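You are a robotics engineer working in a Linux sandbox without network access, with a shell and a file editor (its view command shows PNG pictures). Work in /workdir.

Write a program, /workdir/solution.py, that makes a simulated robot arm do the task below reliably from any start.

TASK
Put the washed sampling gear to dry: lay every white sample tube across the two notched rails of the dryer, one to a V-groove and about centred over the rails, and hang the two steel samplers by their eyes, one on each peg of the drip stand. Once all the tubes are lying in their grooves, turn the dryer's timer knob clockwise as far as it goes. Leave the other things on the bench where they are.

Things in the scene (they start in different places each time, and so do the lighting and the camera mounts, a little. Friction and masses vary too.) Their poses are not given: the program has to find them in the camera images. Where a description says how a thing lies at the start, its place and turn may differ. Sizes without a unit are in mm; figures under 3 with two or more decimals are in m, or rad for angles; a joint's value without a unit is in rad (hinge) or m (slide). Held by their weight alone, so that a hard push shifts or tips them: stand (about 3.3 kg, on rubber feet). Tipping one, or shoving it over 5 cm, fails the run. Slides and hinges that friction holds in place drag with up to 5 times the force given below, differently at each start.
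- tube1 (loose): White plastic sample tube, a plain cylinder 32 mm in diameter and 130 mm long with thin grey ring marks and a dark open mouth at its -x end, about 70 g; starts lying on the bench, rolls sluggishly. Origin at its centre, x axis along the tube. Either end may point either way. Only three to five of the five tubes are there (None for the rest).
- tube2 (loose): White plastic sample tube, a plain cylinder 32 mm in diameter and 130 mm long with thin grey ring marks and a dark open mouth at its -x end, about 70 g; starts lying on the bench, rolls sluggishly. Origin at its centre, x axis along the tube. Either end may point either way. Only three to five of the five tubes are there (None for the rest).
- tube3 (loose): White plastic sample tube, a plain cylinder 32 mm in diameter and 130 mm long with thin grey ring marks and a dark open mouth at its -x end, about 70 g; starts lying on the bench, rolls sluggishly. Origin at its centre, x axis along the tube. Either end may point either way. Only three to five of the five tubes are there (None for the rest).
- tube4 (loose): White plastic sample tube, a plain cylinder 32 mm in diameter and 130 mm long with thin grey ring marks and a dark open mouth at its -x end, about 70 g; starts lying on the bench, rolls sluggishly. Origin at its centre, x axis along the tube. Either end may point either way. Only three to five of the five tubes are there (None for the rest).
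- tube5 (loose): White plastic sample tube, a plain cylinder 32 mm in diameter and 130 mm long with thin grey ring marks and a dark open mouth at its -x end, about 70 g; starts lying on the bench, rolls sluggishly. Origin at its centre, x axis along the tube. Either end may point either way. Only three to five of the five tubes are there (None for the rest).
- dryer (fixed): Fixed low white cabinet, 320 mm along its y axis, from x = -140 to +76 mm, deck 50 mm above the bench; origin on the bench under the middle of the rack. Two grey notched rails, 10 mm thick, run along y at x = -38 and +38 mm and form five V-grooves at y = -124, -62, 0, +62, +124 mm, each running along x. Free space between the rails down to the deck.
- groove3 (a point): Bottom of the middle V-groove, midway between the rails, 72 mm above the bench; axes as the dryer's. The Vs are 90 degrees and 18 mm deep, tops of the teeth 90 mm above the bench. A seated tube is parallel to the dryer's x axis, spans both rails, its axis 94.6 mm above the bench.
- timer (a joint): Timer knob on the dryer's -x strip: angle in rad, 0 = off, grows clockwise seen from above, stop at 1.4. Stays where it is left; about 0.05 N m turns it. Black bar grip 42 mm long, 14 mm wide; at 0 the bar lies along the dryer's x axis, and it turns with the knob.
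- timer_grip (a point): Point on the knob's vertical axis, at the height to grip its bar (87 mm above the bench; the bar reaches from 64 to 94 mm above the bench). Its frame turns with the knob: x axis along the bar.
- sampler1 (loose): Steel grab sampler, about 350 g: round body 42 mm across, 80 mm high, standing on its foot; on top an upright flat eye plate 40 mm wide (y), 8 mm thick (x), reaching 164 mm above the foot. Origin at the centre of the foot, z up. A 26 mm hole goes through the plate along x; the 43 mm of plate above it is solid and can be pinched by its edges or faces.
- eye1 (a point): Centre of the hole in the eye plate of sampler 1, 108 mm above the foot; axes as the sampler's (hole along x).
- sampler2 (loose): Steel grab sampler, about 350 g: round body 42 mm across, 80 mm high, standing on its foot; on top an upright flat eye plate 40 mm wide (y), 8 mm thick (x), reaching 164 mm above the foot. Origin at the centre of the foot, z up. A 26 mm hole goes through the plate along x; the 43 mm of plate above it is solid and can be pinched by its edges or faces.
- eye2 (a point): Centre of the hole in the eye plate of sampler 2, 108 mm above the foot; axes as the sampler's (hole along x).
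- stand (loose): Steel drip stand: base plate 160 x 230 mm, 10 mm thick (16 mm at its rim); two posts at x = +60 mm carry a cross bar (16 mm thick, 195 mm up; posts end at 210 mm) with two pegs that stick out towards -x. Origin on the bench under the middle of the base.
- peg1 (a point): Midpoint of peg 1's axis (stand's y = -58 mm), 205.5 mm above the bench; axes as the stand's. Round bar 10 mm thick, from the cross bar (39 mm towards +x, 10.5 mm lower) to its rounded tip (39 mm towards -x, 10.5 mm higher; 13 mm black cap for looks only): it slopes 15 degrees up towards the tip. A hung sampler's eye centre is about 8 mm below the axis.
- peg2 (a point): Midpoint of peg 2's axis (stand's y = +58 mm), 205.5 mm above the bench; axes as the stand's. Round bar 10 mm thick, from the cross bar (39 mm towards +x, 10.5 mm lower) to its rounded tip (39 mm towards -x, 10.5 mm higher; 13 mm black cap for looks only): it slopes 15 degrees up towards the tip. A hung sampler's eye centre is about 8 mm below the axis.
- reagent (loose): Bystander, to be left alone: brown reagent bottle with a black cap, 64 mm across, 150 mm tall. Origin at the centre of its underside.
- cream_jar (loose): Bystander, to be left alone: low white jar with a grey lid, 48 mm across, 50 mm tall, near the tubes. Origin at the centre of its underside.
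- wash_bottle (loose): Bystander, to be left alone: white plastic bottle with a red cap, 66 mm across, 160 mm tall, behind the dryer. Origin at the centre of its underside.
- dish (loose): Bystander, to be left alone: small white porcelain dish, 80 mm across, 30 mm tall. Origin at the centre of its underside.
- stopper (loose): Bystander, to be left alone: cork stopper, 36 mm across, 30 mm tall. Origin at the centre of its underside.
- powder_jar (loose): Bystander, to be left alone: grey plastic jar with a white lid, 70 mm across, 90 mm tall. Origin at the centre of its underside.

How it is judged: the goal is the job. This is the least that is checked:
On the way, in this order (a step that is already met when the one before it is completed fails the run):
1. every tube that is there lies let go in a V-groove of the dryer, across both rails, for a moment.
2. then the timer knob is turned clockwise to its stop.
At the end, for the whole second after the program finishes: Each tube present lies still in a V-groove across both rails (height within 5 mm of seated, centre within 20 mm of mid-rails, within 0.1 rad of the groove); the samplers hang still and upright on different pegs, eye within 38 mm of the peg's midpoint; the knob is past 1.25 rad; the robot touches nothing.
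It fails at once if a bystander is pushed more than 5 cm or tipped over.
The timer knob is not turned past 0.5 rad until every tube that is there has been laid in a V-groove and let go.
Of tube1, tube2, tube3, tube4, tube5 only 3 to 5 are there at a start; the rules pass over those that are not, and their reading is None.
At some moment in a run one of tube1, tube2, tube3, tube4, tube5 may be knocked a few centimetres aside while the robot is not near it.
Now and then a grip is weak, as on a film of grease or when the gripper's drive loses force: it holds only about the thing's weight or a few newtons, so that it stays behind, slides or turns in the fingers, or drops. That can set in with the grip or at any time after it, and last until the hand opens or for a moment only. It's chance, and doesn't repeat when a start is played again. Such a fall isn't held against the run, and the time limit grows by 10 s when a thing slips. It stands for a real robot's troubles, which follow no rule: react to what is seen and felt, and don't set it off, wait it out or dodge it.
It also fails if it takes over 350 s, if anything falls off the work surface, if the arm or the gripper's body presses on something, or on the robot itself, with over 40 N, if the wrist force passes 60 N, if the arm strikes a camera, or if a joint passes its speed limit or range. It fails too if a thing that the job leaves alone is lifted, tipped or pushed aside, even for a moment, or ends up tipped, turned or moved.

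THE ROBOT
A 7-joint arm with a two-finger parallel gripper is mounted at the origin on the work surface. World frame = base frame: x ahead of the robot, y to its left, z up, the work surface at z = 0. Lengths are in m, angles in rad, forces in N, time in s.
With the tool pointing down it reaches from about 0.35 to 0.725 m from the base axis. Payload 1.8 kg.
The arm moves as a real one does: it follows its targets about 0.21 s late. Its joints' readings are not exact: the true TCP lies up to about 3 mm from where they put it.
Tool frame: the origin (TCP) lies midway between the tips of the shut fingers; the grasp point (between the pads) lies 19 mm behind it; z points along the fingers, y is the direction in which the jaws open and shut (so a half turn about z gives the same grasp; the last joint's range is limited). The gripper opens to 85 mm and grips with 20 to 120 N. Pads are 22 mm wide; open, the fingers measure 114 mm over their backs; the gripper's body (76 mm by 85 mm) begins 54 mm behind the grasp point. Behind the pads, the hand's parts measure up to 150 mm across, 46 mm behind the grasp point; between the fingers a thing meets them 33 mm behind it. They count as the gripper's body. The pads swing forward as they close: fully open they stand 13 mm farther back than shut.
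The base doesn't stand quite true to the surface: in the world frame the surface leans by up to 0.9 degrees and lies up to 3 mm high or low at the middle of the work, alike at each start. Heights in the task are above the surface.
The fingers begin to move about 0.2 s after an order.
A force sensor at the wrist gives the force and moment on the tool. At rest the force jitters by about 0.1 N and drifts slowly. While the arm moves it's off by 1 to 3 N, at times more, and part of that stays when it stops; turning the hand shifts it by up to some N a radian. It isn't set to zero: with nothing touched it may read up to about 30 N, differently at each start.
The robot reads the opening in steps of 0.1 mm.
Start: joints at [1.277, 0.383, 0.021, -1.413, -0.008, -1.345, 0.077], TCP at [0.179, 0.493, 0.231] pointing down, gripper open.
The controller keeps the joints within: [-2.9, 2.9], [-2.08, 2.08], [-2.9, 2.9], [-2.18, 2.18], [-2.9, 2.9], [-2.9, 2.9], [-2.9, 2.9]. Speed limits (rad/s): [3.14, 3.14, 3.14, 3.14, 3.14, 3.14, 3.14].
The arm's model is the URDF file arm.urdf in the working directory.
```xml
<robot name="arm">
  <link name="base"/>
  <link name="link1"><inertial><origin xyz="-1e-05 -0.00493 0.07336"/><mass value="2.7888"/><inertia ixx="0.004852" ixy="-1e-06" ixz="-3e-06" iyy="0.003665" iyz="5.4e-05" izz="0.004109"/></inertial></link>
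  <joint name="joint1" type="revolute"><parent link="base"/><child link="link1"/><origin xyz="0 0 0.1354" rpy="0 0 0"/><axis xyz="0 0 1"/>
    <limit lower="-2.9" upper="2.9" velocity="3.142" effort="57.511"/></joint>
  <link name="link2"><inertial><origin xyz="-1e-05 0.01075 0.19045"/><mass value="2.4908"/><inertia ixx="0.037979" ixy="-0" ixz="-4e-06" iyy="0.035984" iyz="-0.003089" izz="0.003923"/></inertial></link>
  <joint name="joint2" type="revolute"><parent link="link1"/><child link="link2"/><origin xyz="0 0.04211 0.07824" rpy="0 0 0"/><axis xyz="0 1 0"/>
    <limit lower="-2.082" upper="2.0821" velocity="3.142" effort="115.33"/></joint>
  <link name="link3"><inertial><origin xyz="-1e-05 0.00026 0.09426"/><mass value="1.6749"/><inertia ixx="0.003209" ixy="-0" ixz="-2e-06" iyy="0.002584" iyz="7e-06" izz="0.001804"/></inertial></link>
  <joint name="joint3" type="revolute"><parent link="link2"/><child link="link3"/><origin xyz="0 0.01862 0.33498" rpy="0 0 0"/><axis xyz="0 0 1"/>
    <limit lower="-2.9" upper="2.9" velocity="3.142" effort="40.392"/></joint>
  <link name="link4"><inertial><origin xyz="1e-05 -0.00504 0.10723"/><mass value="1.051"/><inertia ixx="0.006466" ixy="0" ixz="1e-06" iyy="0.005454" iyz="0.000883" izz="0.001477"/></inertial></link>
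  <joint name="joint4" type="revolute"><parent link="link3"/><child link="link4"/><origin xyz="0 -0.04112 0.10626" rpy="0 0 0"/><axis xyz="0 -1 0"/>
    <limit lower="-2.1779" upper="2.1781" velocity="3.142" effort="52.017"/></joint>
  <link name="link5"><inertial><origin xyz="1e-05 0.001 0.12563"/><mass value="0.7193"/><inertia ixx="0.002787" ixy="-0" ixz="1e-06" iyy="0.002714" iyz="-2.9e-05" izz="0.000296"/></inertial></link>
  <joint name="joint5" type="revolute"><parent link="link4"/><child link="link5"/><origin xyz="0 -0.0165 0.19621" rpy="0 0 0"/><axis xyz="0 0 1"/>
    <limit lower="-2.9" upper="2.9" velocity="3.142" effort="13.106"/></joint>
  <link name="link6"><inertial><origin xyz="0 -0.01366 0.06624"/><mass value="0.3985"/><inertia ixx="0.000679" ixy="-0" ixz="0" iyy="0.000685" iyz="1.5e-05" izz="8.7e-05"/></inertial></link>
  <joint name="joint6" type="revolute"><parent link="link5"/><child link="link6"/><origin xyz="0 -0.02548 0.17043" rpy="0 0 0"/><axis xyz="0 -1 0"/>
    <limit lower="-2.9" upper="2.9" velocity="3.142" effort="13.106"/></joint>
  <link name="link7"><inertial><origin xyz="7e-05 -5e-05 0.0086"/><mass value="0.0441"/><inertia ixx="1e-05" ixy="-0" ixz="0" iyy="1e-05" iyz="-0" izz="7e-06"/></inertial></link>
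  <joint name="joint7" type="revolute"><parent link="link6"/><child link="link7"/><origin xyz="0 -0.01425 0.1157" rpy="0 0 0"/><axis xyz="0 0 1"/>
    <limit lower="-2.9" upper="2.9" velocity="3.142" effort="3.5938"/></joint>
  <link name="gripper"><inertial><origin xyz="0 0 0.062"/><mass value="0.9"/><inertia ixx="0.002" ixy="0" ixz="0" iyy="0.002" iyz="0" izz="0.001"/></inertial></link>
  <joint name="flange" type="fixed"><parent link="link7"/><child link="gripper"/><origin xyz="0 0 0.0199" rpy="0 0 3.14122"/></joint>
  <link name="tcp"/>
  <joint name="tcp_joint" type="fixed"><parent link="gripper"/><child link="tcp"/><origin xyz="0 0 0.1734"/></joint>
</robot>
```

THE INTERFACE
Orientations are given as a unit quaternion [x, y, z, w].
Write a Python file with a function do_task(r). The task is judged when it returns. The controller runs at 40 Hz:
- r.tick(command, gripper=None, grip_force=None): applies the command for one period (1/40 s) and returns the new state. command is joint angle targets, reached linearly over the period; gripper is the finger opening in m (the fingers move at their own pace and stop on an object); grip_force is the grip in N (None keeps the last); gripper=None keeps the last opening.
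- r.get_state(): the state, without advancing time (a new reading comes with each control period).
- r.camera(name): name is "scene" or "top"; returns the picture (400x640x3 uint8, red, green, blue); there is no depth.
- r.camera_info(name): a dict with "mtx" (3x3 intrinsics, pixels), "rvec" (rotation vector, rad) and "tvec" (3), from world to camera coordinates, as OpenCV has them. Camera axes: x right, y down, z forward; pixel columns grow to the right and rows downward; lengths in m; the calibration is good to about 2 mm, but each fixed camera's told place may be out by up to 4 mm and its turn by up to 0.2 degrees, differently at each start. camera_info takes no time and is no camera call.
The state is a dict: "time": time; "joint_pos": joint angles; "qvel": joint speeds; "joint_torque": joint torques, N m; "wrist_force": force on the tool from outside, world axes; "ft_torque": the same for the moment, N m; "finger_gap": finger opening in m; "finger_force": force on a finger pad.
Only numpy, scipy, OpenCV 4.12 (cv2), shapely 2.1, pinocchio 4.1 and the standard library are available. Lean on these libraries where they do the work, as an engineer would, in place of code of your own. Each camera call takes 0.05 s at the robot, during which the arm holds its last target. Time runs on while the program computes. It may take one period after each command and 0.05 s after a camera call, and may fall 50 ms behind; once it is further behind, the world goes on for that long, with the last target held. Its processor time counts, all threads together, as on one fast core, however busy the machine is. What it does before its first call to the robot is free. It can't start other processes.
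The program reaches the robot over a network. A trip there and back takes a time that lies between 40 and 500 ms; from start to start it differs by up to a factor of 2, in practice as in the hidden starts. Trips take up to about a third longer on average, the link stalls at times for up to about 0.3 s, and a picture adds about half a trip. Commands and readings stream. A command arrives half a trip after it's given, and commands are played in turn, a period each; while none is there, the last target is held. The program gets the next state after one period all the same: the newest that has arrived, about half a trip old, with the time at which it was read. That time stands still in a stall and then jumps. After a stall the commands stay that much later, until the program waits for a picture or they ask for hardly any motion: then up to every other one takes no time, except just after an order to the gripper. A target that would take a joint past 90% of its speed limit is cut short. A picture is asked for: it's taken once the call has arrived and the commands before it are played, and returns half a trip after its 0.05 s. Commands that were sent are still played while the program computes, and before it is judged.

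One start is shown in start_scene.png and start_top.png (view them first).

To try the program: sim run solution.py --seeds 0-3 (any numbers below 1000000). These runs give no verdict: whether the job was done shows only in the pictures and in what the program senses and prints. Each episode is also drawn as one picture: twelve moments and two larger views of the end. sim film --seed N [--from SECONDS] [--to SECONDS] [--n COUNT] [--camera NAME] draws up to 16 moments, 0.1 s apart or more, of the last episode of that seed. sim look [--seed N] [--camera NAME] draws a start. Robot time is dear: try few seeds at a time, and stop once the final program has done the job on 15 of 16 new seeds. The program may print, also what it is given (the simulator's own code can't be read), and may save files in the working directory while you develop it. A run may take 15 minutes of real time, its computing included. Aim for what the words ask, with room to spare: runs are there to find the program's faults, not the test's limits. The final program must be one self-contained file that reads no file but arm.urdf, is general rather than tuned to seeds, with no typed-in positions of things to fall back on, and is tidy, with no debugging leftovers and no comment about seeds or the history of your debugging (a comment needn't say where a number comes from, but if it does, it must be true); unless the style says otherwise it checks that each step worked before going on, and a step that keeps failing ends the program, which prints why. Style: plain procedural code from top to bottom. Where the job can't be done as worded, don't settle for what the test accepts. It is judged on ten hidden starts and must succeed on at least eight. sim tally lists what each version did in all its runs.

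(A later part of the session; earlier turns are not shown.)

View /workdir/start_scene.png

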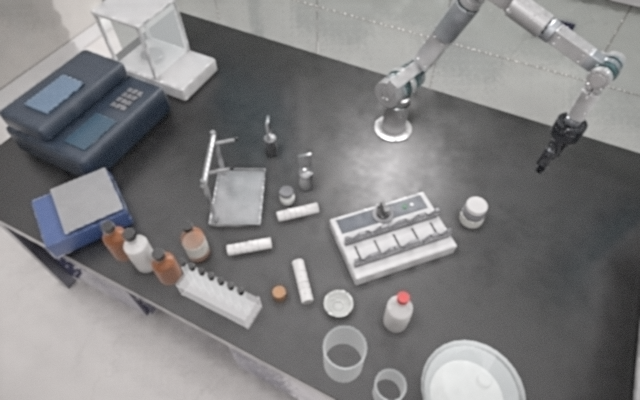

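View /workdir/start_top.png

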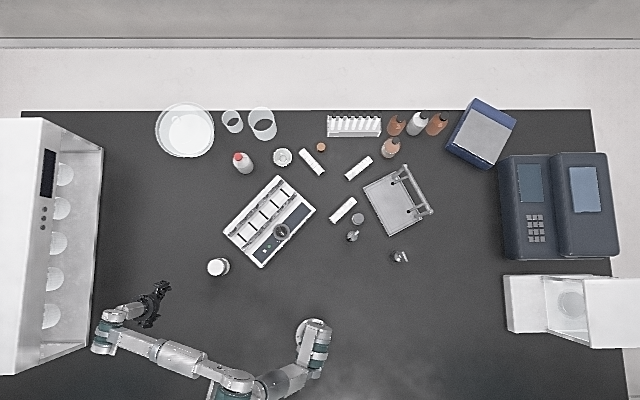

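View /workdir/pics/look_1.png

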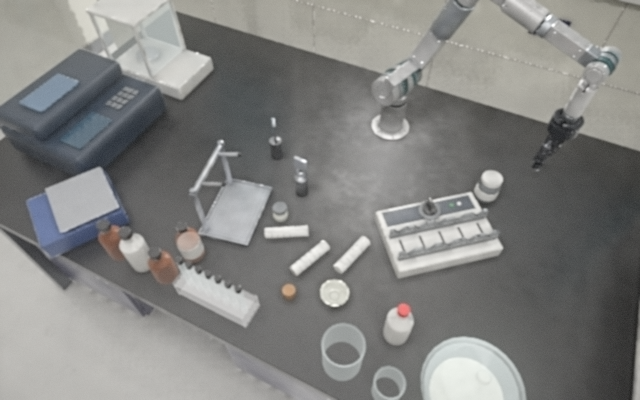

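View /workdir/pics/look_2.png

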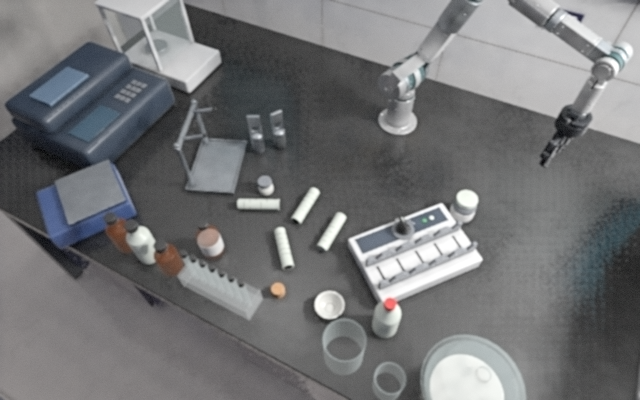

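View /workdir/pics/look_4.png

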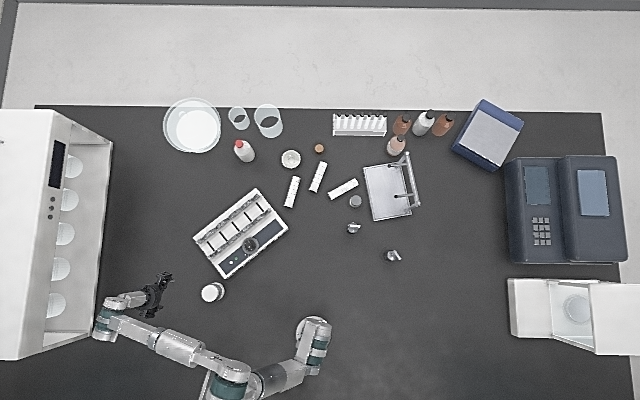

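```bash
cd /workdir; mkdir -p data dev; cat > dev/cap.py <<'E'
import numpy as np, pickle, os, time
def do_task(r):
    d={}
    s=r.get_state(); print(s)
    for c in ('scene','top'):
        d[c+'_info']=r.camera_info(c)
        d[c]=[]
        for i in range(3):
            d[c].append(r.camera(c)); print(c,r.get_state()['time'])
    print(d['scene_info'],d['top_info'])
    d['state']=s
    n=len([f for f in os.listdir('data') if f.startswith('cap')])
    pickle.dump(d,open('data/cap%02d_%d.pkl'%(n,int(abs(d['top_info']['tvec'][0])*1e6)),'wb'))
E
time sim run dev/cap.py --seeds 0-1; ls data pics
```

```text
seed 0: ran (2.58 s)
  peaks (forces smoothed over 0.04 s; joint_speed as a share of its limit): {'wrist_N': 0.47, 'joint_speed': 0.02}
  printed:
    {'time': 0.0, 'joint_pos': array([ 1.27911482e+00,  3.89066132e-01,  2.59320183e-02, -1.41737541e+00,
           -4.31579554e-04, -1.34219560e+00,  7.19757087e-02]), 'qvel': array([ 0.00285348,  0.0021014 , -0.00051157, -0.0013414 ,  0.04151547,
            0.00399251,  0.00021746]), 'joint_torque': array([-2.45036713e-01, -1.74970164e+01, -9.57572637e-01,  7.37953673e+00,
           -3.75243257e-01, -1.58458658e-01,  6.14368206e-03]), 'wrist_force': array([ 2.32018452,  4.15484543, -6.93993843]), 'ft_torque': array([ 0.10104511, -0.13741817, -0.0499867 ]), 'finger_force': 0.0, 'finger_gap': 0.085432}
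    scene 0.1583
    scene 0.375
    scene 0.5917
    top 0.825
    top 1.0167
    top 1.2333
    {'mtx': array([[449.58080133,   0.        , 323.01724606],
           [  0.        , 449.58080133, 200.41197323],
           [  0.        ,   0.        ,   1.        ]]), 'rvec': array([ 1.41877051,  2.29148625, -0.75082643]), 'tvec': array([ 0.24838197, -0.2719535 ,  1.68140647])} {'mtx': array([[353.19004722,   0.        , 321.35398871],
           [  0.        , 353.19004722, 201.50460609],
           [  0.        ,   0.        ,   1.        ]]), 'rvec': array([ 2.15017506, -2.12467448,  0.15901693]), 'tvec': array([-0.03281651,  0.52494019,  1.40902394])}
seed 1: ran (2.73 s)
  peaks (forces smoothed over 0.04 s; joint_speed as a share of its limit): {'wrist_N': 0.47, 'joint_speed': 0.02}
  printed:
    {'time': 0.0, 'joint_pos': array([ 1.27913452e+00,  3.89084182e-01,  2.59045515e-02, -1.41739502e+00,
           -4.26015881e-04, -1.34214351e+00,  7.19367795e-02]), 'qvel': array([0.00316175, 0.00288429, 0.0035104 , 0.0004823 , 0.04178009,
           0.00239236, 0.00082142]), 'joint_torque': array([-2.44144164e-01, -1.74903750e+01, -9.54379869e-01,  7.38744258e+00,
           -3.69327172e-01, -1.55907890e-01,  6.03969542e-03]), 'wrist_force': array([ 0.53458595, -4.17807482, -1.79541562]), 'ft_torque': array([-0.04326287,  0.00812711, -0.04584506]), 'finger_force': 0.0, 'finger_gap': 0.085432}
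    scene 0.175
    scene 0.425
    scene 0.65
    top 0.9
    top 1.1417
    top 1.375
    {'mtx': array([[449.58080133,   0.        , 323.01724606],
           [  0.        , 449.58080133, 200.41197323],
           [  0.        ,   0.        ,   1.        ]]), 'rvec': array([ 1.41393351,  2.33292602, -0.7521254 ]), 'tvec': array([ 0.27467074, -0.29789845,  1.66642654])} {'mtx': array([[353.19004722,   0.        , 321.35398871],
           [  0.        , 353.19004722, 201.50460609],
           [  0.        ,   0.        ,   1.        ]]), 'rvec': array([ 2.16197911, -2.12880089,  0.18835466]), 'tvec': array([-0.04653184,  0.52991686,  1.38959419])}
2 run
data:
cap00_46531.pkl
cap01_32816.pkl

pics:
look_1.png
look_2.png
look_3.png
look_4.png

real	0m15.632s
user	0m0.071s
sys	0m0.028s
```

```bash
cd /workdir; sed -i 's/print(s)/pass/; s/; print(c,r.get_state()\[.time.\])//; /print(d\[/d' dev/cap.py; time sim run dev/cap.py --seeds 2-13 | grep -v peaks; ls data
cat > dev/view.py <<'E'
import numpy as np,pickle,glob,cv2,sys
fs=sorted(glob.glob('data/cap*'))
def ortho(img,info,z,x0=0.1,x1=0.85,y0=-0.5,y1=0.5,res=0.002):
    xs=np.arange(x1,x0,-res); ys=np.arange(y1,y0,-res)
    X,Y=np.meshgrid(xs,ys,indexing='ij')
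    P=np.stack([X,Y,np.full_like(X,z)],-1).reshape(-1,3)
    R=cv2.Rodrigues(info['rvec'])[0]
    p=(P@R.T+info['tvec'])@info['mtx'].T; p=(p[:,:2]/p[:,2:]).reshape(X.shape+(2,)).astype('f4')
    return cv2.remap(img,p[...,0],p[...,1],cv2.INTER_CUBIC)
if __name__=='__main__':
    t=[ortho(d['top'][0],d['top_info'],0.0) for d in map(lambda f:pickle.load(open(f,'rb')),fs)]
    while len(t)%4: t.append(t[0]*0)
    cv2.imwrite('pics/m.png',np.vstack([np.hstack(t[i:i+4]) for i in range(0,len(t),4)])[...,::-1])
    d=pickle.load(open(fs[0],'rb'))
    for c in ('scene','top'):
        R=cv2.Rodrigues(d[c+'_info']['rvec'])[0]; print(c,-R.T@d[c+'_info']['tvec'], np.std(d[c][0].astype(float)-d[c][1]))
E
python3 dev/view.py
```

View /workdir/pics/m.png

```text
seed 2: ran (2.64 s)
seed 3: ran (2.47 s)
seed 4: ran (2.56 s)
seed 5: ran (2.83 s)
seed 6: ran (3.21 s)
seed 7: ran (3.18 s)
seed 8: ran (2.48 s)
seed 9: ran (2.55 s)
seed 10: ran (3.03 s)
seed 11: ran (2.91 s)
seed 12: ran (2.69 s)
seed 13: ran (2.46 s)
12 run
cap00_46531.pkl
cap01_32816.pkl
cap02_1094.pkl
cap03_33764.pkl
cap04_38130.pkl
cap05_22488.pkl
cap06_21892.pkl
cap07_46065.pkl
cap08_21540.pkl
cap09_35644.pkl
cap10_4299.pkl
cap11_19146.pkl
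cap12_4784.pkl
cap13_19423.pkl
scene [1.19627929 0.32565059 1.18491876] 2.681038340669591
top [ 0.30291927 -0.01769863  1.45666598] 3.644382391996924

real	1m2.232s
user	0m0.068s
sys	0m0.030s
```

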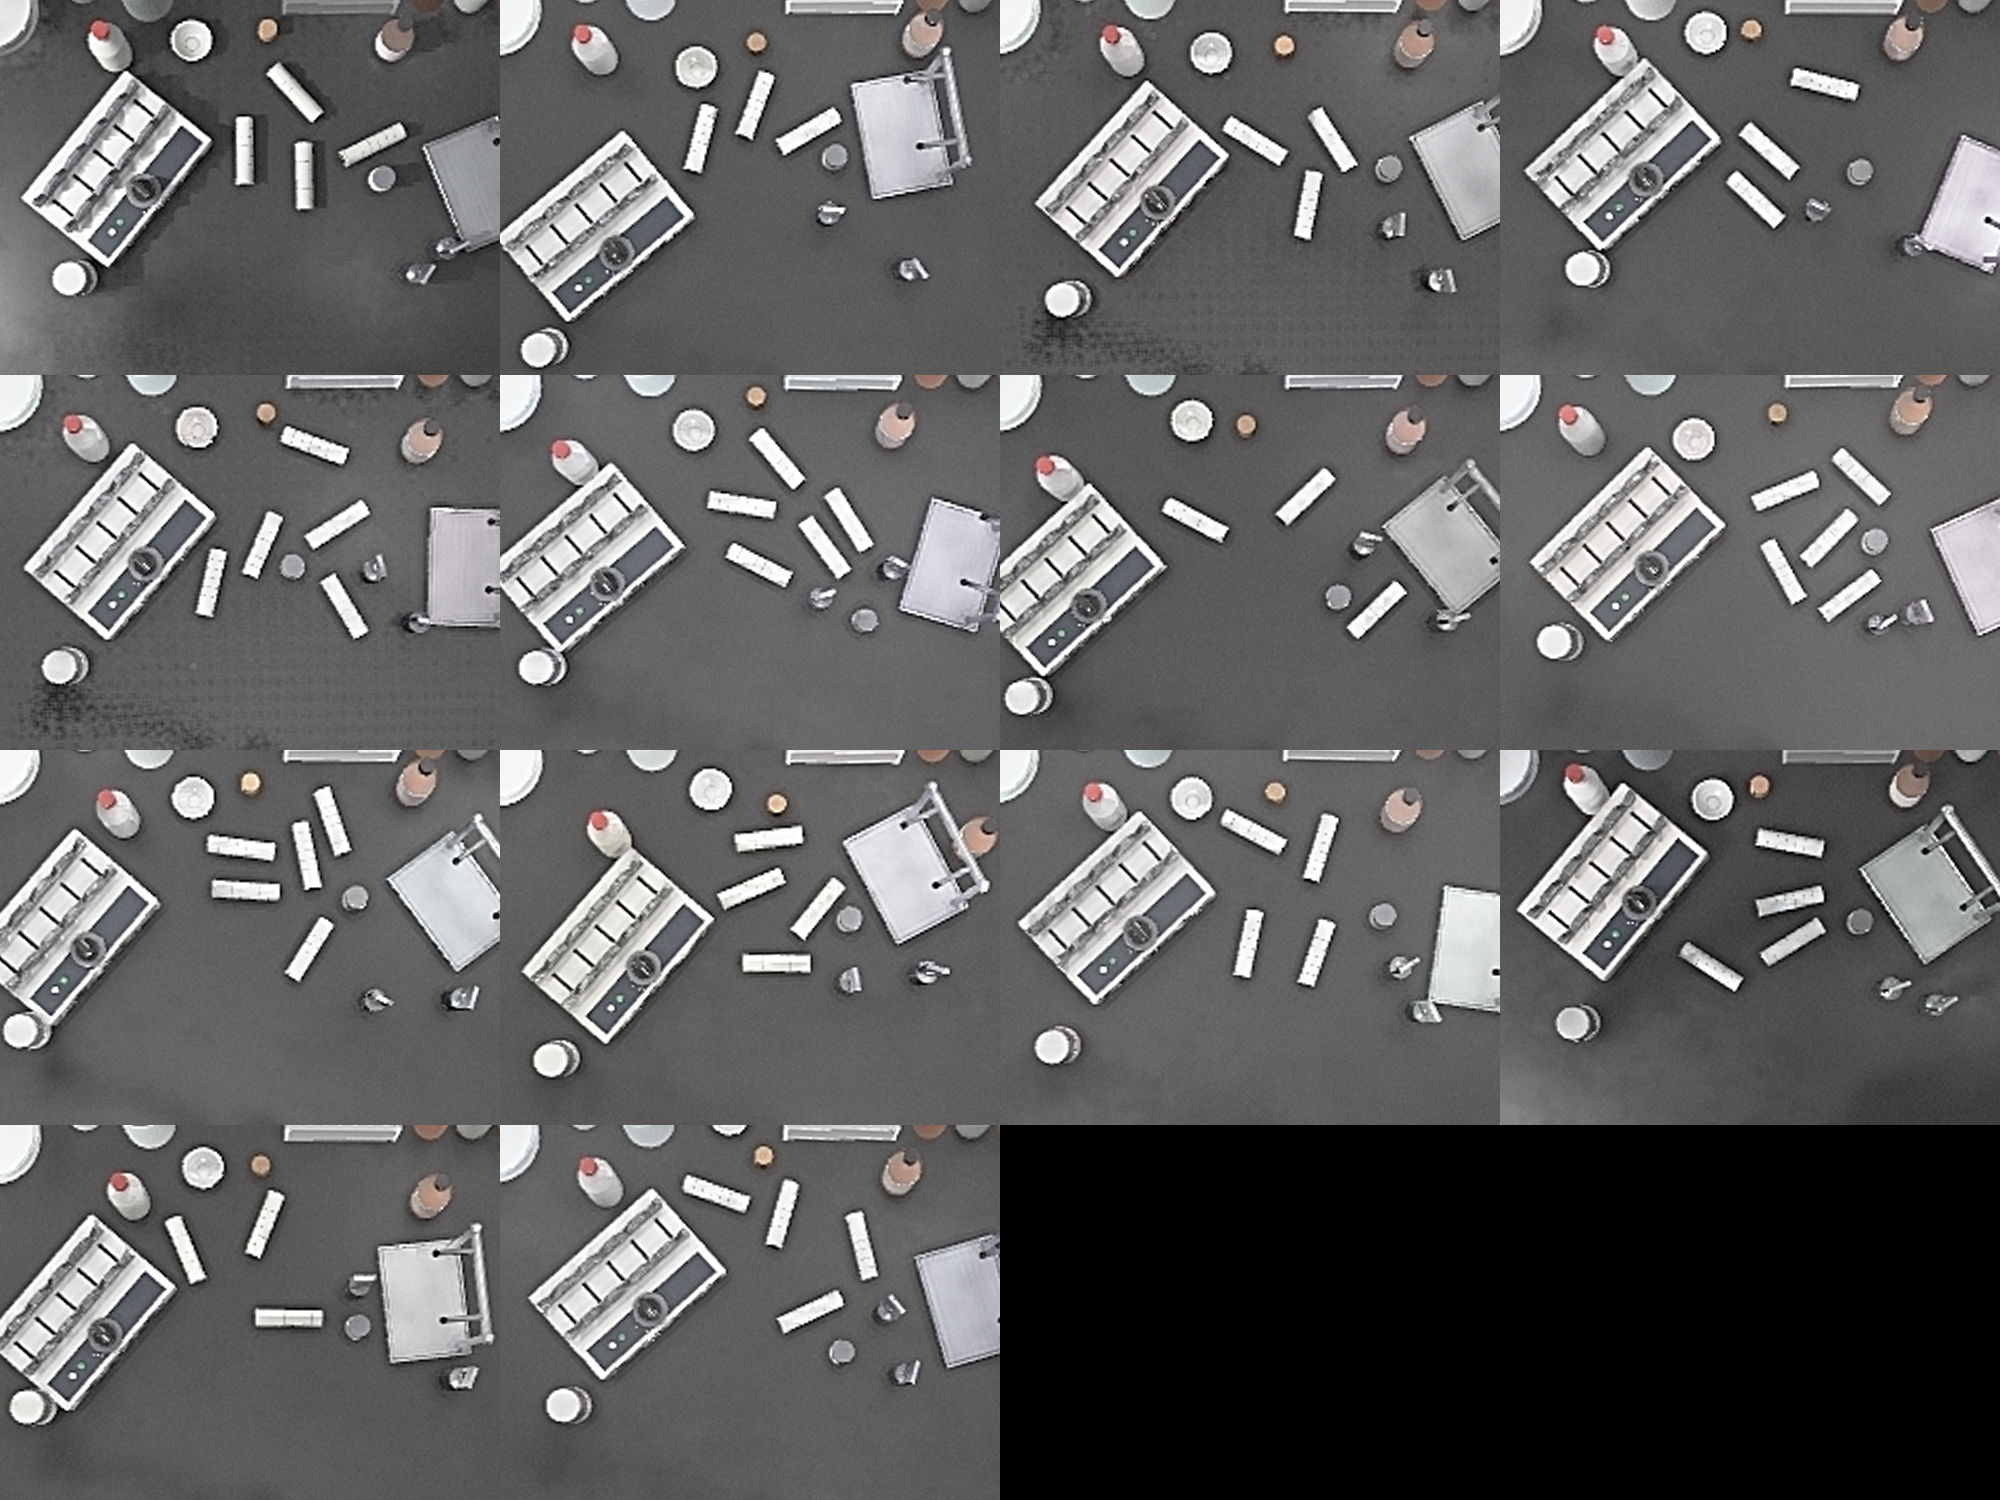

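```bash
cd /workdir; cat > dev/zoom.py <<'E'
import numpy as np,pickle,glob,cv2,sys
fs=sorted(glob.glob('data/cap*'))
rows=[]
for i in map(int,sys.argv[1:]):
    d=pickle.load(open(fs[i],'rb'))
    a=np.mean(d['top'],0).astype('u1')[130:290,320:480]; b=np.mean(d['scene'],0).astype('u1')[85:245,170:330]
    rows.append(np.vstack([cv2.resize(x,None,fx=4,fy=4,interpolation=cv2.INTER_CUBIC) for x in (a,b)]))
cv2.imwrite('pics/m.png',np.hstack(rows)[...,::-1])
E
python3 dev/zoom.py 0 1 5; cp pics/m.png pics/m1.png;  python3 dev/zoom.py 6 10 11
python3 -c "
import pickle,glob,cv2,numpy as np
d=pickle.load(open(sorted(glob.glob('data/cap*'))[1],'rb'))
a=np.mean(d['top'],0).astype('u1')[160:300,170:310]; b=np.mean(d['scene'],0).astype('u1')[160:300,365:505]
cv2.imwrite('pics/m2.png',np.hstack([cv2.resize(x,None,fx=6,fy=6,interpolation=cv2.INTER_CUBIC) for x in (a,b)])[...,::-1])"
```

View /workdir/pics/m1.png

View /workdir/pics/m.png

View /workdir/pics/m2.png

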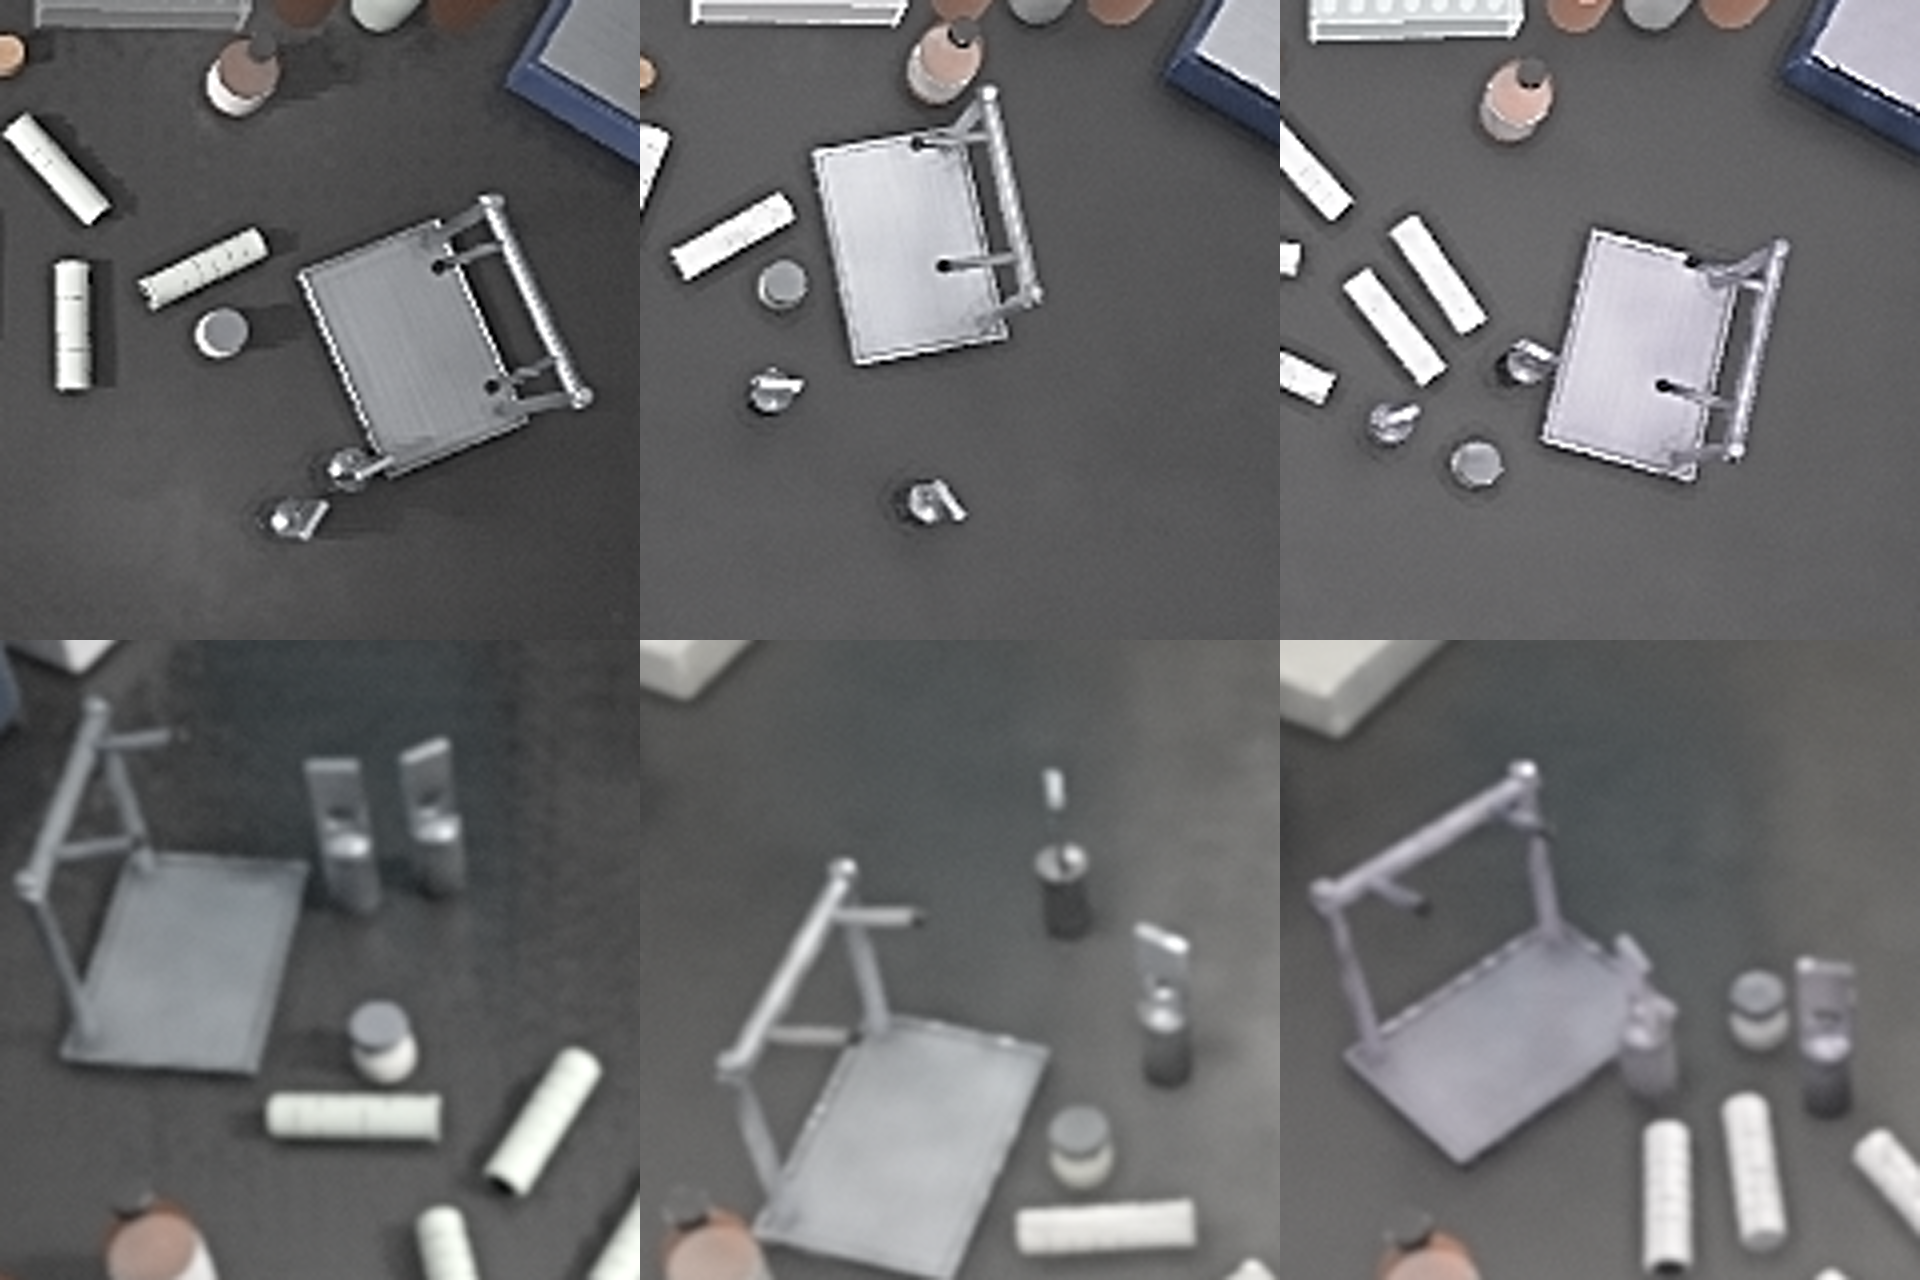

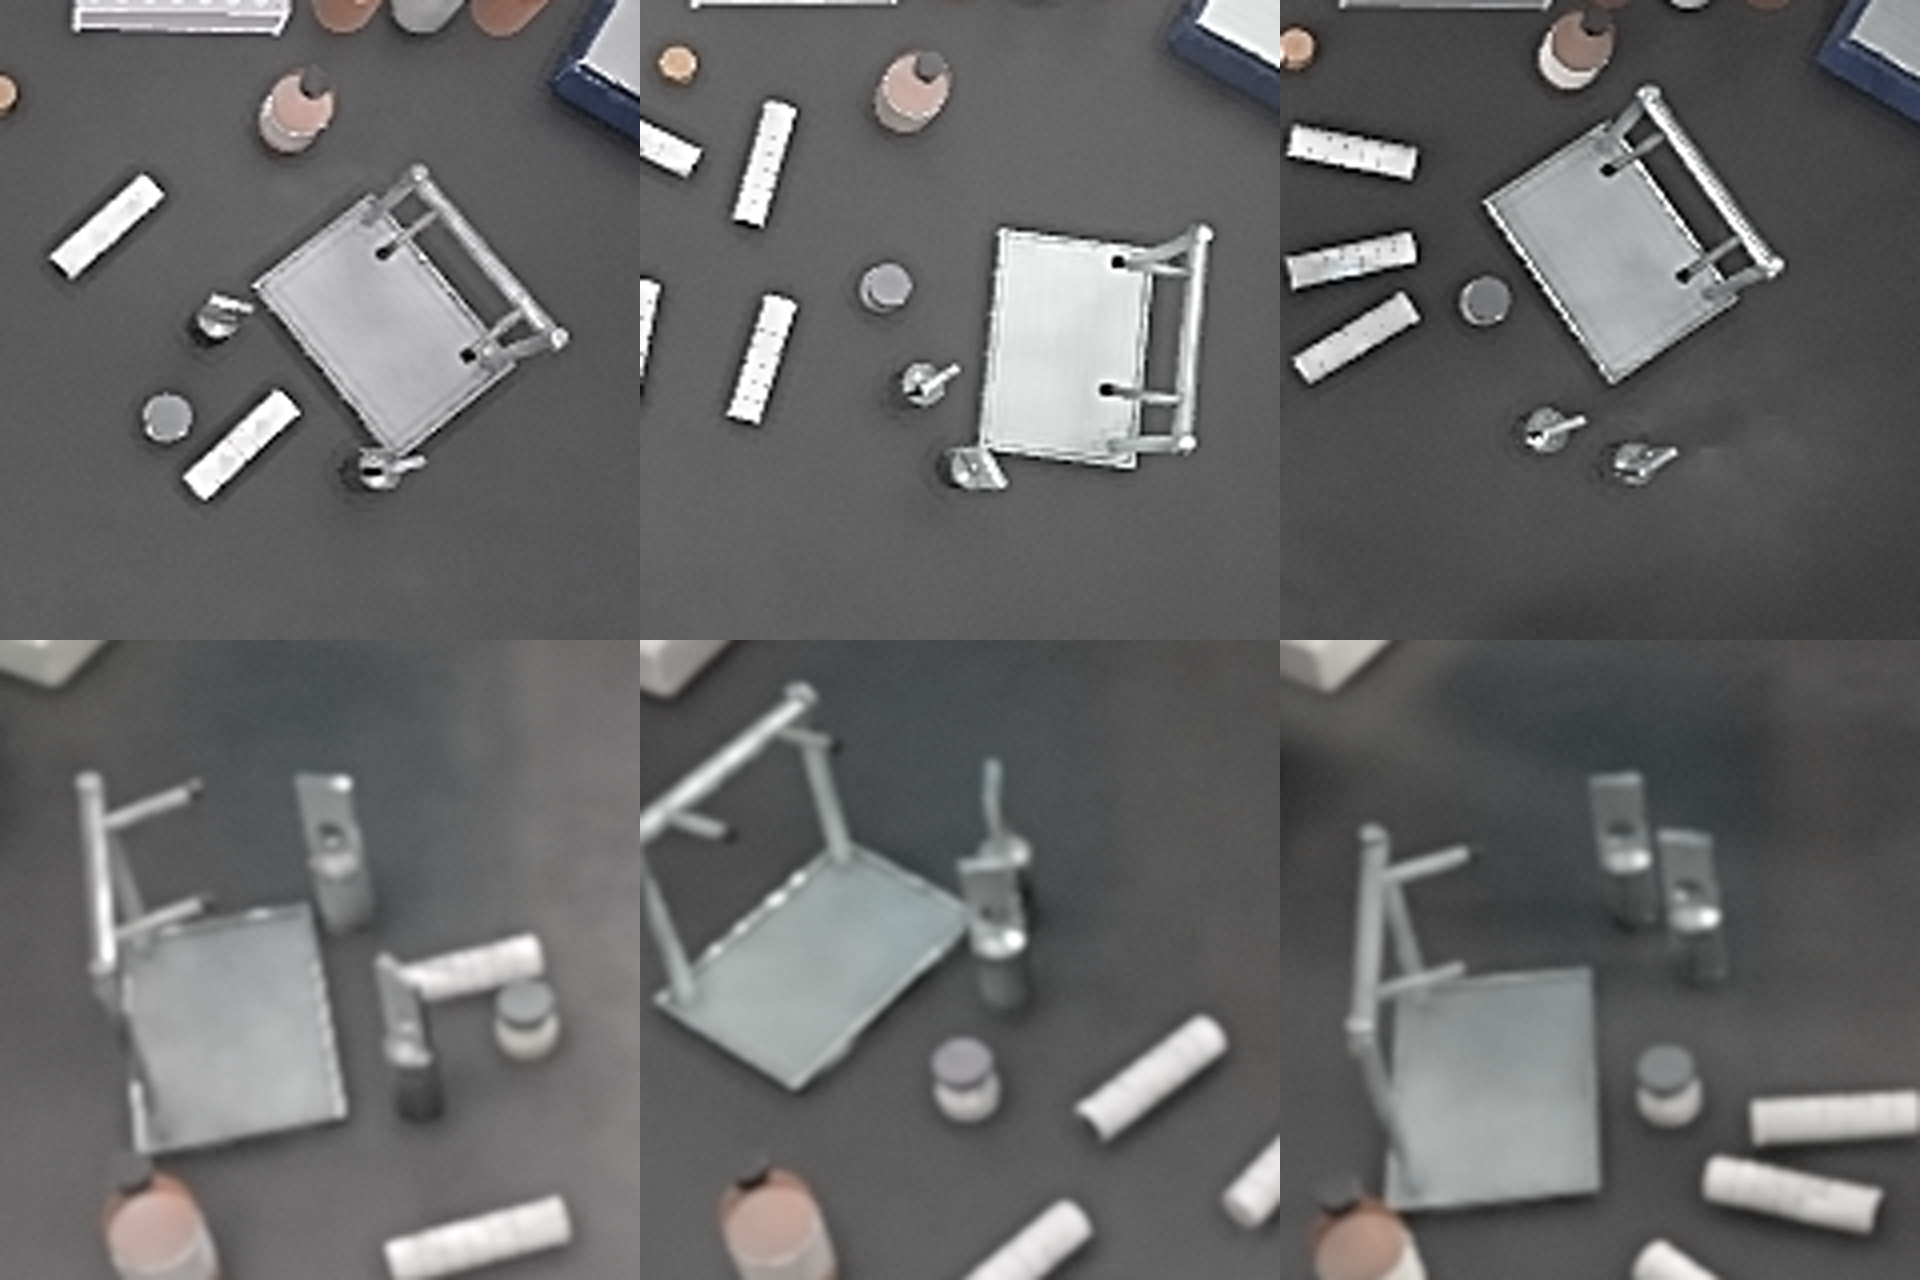

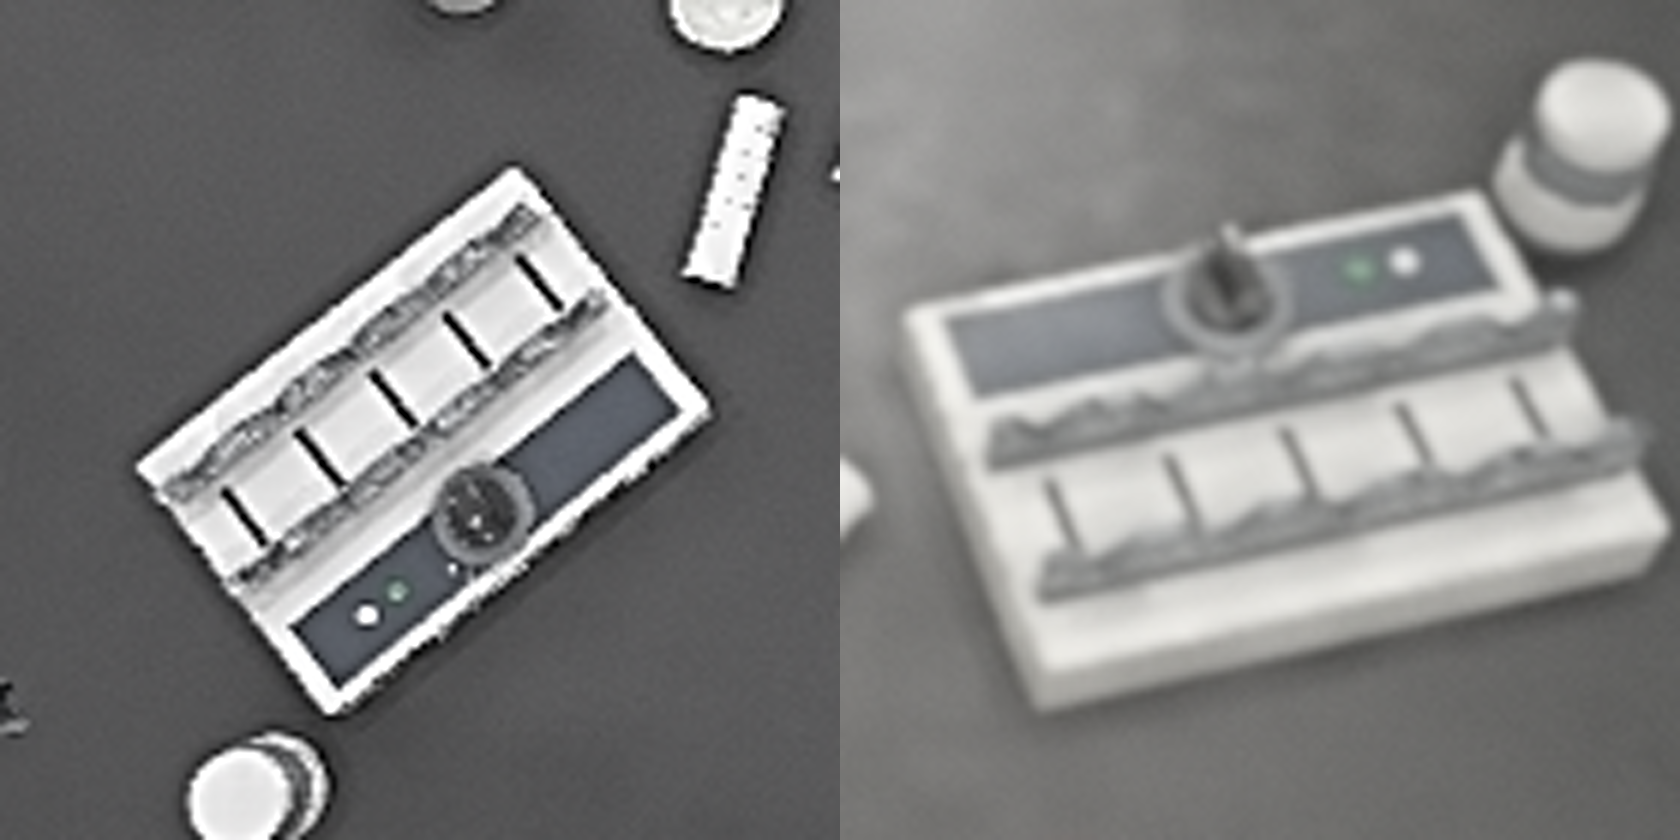

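```bash
cd /workdir; cat > dev/p1.py <<'E'
import numpy as np,pickle,glob,cv2,sys,time
from scipy.ndimage import map_coordinates
from scipy.optimize import minimize
def rotz(a):
    c,s=np.cos(a),np.sin(a); return np.array([[c,-s,0],[s,c,0],[0,0,1.]])
def make_view(imgs,info):
    rgb=np.mean(imgs,0).astype('f4'); R=cv2.Rodrigues(np.array(info['rvec']))[0]
    g=rgb.mean(2)
    return dict(rgb=rgb,grey=g,soft=cv2.GaussianBlur(g,(0,0),0.7),P=info['mtx']@np.c_[R,info['tvec']],eye=-R.T@info['tvec'])
def project(v,p):
    h=p@v['P'][:,:3].T+v['P'][:,3]; return h[...,:2]/h[...,2:]
def place(pose,p): return p@rotz(pose[2]).T+[pose[0],pose[1],0]
RES=.004; GX,GY=np.meshgrid(np.arange(0.1,.9,RES),np.arange(-.7,.7,RES),indexing='ij')
def plan(v,z,key='grey'):
    p=project(v,np.dstack([GX,GY,np.full_like(GX,z)])).astype('f4'); return cv2.remap(v[key],p[...,0],p[...,1],cv2.INTER_LINEAR)
def search(img,boxes,half,angles):
    a=np.arange(-half,half+1)*RES; X,Y=np.meshgrid(a,a,indexing='ij'); out=[]
    for t in angles:
        u=X*np.cos(t)+Y*np.sin(t); w=-X*np.sin(t)+Y*np.cos(t); k=np.zeros(X.shape,'f4')
        for x0,x1,y0,y1,val in boxes: k[(u>=x0)&(u<=x1)&(w>=y0)&(w<=y1)]=val
        k=np.where(k>0,k/k[k>0].sum(),-k/k[k<0].sum()).astype('f4')
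        out.append(cv2.filter2D(img,-1,k))
    return np.array(out)
def line(a,b,step=.008):
    a,b=np.array(a,float),np.array(b,float); n=max(2,int(np.linalg.norm(b-a)/step)); s=(np.arange(n)+.5)[:,None]/n
    return a+s*(b-a),np.tile((b-a)/np.linalg.norm(b-a),(n,1))
def rect(x0,x1,y0,y1,z,sign):
    c=[(x0,y0,z),(x1,y0,z),(x1,y1,z),(x0,y1,z)]; out=[]
    for i in range(4):
        p,t=line(c[i],c[(i+1)%4]); out.append((p,t,np.cross(t,[0,0,1])*sign))
    return out
def rod(a,b,r,eye):
    p,t=line(a,b,.005); n=np.cross(t,eye-p); n/=np.linalg.norm(n,axis=1)[:,None]
    return [(p+r*n,t,n),(p-r*n,t,-n)]
def box(x0,x1,y0,y1,z,eye):
    out=[]
    for p,t,n in rect(x0,x1,y0,y1,z,1):
        if n[0]@(eye-p[0])>0: p=p*[1,1,0]
        out.append((p,t,n))
    return out
def dryer(eye):
    return box(-.14,.076,-.16,.16,.05,eye)
def stand(eye):
    e=rect(-.08,.08,-.115,.115,.016,1)
    e+=rod((.06,-.095,.195),(.06,.095,.195),.008,eye)
    for s in(-1,1):
        e+=rod((.05,s*.058,.1977),(-.008,s*.058,.213),.005,eye)
    return e
def contrast(v,pose,edges):
    p,t,n=edges; u=project(v,place(pose,p)); d=project(v,place(pose,p+1e-4*t))-u; m=project(v,place(pose,p+1e-4*n))-u
    k=np.c_[d[:,1],-d[:,0]]; k*=(np.sign((k*m).sum(1))/np.linalg.norm(k,axis=1))[:,None]
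    f=lambda q: map_coordinates(v['soft'],q[:,::-1].T,order=1,mode='nearest')
    return f(u-k)-f(u+k)
def edges(v,model,pose):
    return [np.vstack(x) for x in zip(*model(rotz(-pose[2])@(v['eye']-[pose[0],pose[1],0])))]
def fit(v,model,pose):
    e=edges(v,model,pose); S=np.array([.004,.004,.03])
    r=minimize(lambda x:-contrast(v,pose+x*S,e).mean(),np.zeros(3),method='Nelder-Mead',options=dict(initial_simplex=np.vstack([np.zeros(3),np.eye(3)]),xatol=.02,fatol=.02))
    return pose+r.x*S,-r.fun
if __name__=='__main__':
    acc={}
    for f in sorted(glob.glob('data/cap*')):
        d=pickle.load(open(f,'rb')); top=make_view(d['top'],d['top_info']); sc=make_view(d['scene'],d['scene_info'])
        A=np.arange(0,2*np.pi,np.pi/45)
        s=search(plan(top,.05),[(-.155,.091,-.175,.175,-1),(-.14,.076,-.16,.16,1),(-.125,-.08,-.14,.14,-1)],60,A)
        k,i,j=np.unravel_index(s.argmax(),s.shape); D=np.array([GX[i,j],GY[i,j],A[k]])
        Dt,a=fit(top,dryer,D); Ds,b=fit(sc,dryer,Dt)
        s=search(plan(top,.016),[(-.095,.095,-.13,.13,-1),(-.08,.08,-.115,.115,1)],42,A)+search(plan(top,.195),[(.042,.078,-.1,.1,-1),(.052,.068,-.1,.1,1)],36,A)
        s[:,np.hypot(GX-Dt[0],GY-Dt[1])<.25]=0; s[:,np.hypot(GX,GY)>.8]=0
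        k,i,j=np.unravel_index(s.argmax(),s.shape); S=np.array([GX[i,j],GY[i,j],A[k]])
        St,c=fit(top,stand,S); Ss,e=fit(sc,stand,St)
        print(f[5:10],Dt.round(3),((Ds-Dt)*1e3).round(1),int(a),int(b),'|',St.round(3),((Ss-St)*1e3).round(1),int(c),int(e),int(s.max()))
        for nm,v,pose,z in (('d50',top,Dt,.05),('d64',top,Dt,.064),('d90',top,Dt,.09),('ds',sc,Ds,.05),('s16',top,St,.016),('s195',top,St,.195),('s216',top,St,.216),('ss',sc,Ss,.195)):
            X,Y=np.meshgrid(np.arange(.2,-.2,-.001),np.arange(.2,-.2,-.001),indexing='ij')
            p=project(v,place(pose,np.dstack([X,Y,X*0+z]))).astype('f4'); acc.setdefault(nm,[]).append(cv2.remap(v['rgb'],p[...,0],p[...,1],cv2.INTER_CUBIC))
    t=[np.mean(v,0) for v in acc.values()]
    for im in t:
        im[::50,::4]=(255,0,0); im[::4,::50]=(255,0,0)
    cv2.imwrite('pics/m.png',cv2.resize(np.vstack([np.hstack(t[:4]),np.hstack(t[4:])])[...,::-1],None,fx=1.25,fy=1.25))
    pickle.dump(acc,open('data/acc.pk','wb'))
E
python3 dev/p1.py
```

View /workdir/pics/m.png

```text
cap00 [0.527 0.284 0.889] [ 2.9 -5.2  5.5] 114 61 | [ 0.481 -0.458  5.106] [ 9.6 -2.7 -1.8] 68 38 185
cap01 [0.42  0.321 0.7  ] [-8.5 -1.6  9.4] 124 45 | [ 0.58  -0.301  4.9  ] [0.6 0.1 6.5] 66 44 196
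cap02 [0.509 0.252 0.835] [-11.4  -1.4   2.4] 117 48 | [ 0.507 -0.44   5.182] [-4.4  3.7  2.1] 67 60 176
cap03 [0.559 0.269 0.755] [-5.6 -3.4 10.2] 106 50 | [ 0.441 -0.449  4.322] [ 3.3 -5.6  2.1] 54 37 184
cap04 [0.534 0.277 0.856] [-4.   0.8  4.7] 114 46 | [ 0.464 -0.434  4.682] [3.1 4.1 3.8] 55 43 159
cap05 [0.505 0.34  0.716] [-11.5  -0.5   2.6] 97 33 | [ 0.468 -0.404  4.418] [-2.6 -5.3 14.2] 58 36 174
cap06 [0.46  0.378 0.749] [-6.9  2.8  0.5] 102 41 | [ 0.508 -0.397  5.397] [-4.5  2.9 -8.7] 63 43 165
cap07 [0.531 0.26  0.775] [-5.9 -2.4  6.5] 97 48 | [ 0.467 -0.478  5.133] [ 3.2 -2.  -5.6] 70 60 169
cap08 [0.513 0.387 0.855] [-10.9  -0.6   5.8] 98 50 | [ 0.546 -0.405  5.349] [-3.6  0.7  0. ] 77 42 201
cap09 [0.478 0.282 0.856] [ 1.9 -2.2  8.3] 114 35 | [ 0.599 -0.308  5.201] [ 7.   0.7 -3.1] 78 55 198
cap10 [0.905 0.513 1.466] [-16.    5.5  13.4] 13 4 | [ 0.45  -0.449  4.564] [-7.4 -4.2  8.9] 72 50 195
cap11 [0.6   0.291 0.882] [ 1.3 -6.6 -2.2] 107 51 | [ 0.56  -0.347  5.311] [ 4.4 -3.8 -0.9] 79 40 217
cap12 [0.492 0.355 0.859] [-1.7 -5.4  6.5] 104 51 | [ 0.499 -0.346  4.824] [ 5.  -5.2  8.6] 66 59 200
cap13 [0.55  0.259 0.733] [ 0.4  0.1 -1.7] 101 40 | [ 0.496 -0.435  4.996] [ 5.7  2.7 -1.1] 59 48 159
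[ WARN:0@35.749] global loadsave.cpp:1063 imwrite_ Unsupported depth image for selected encoder is fallbacked to CV_8U.
```

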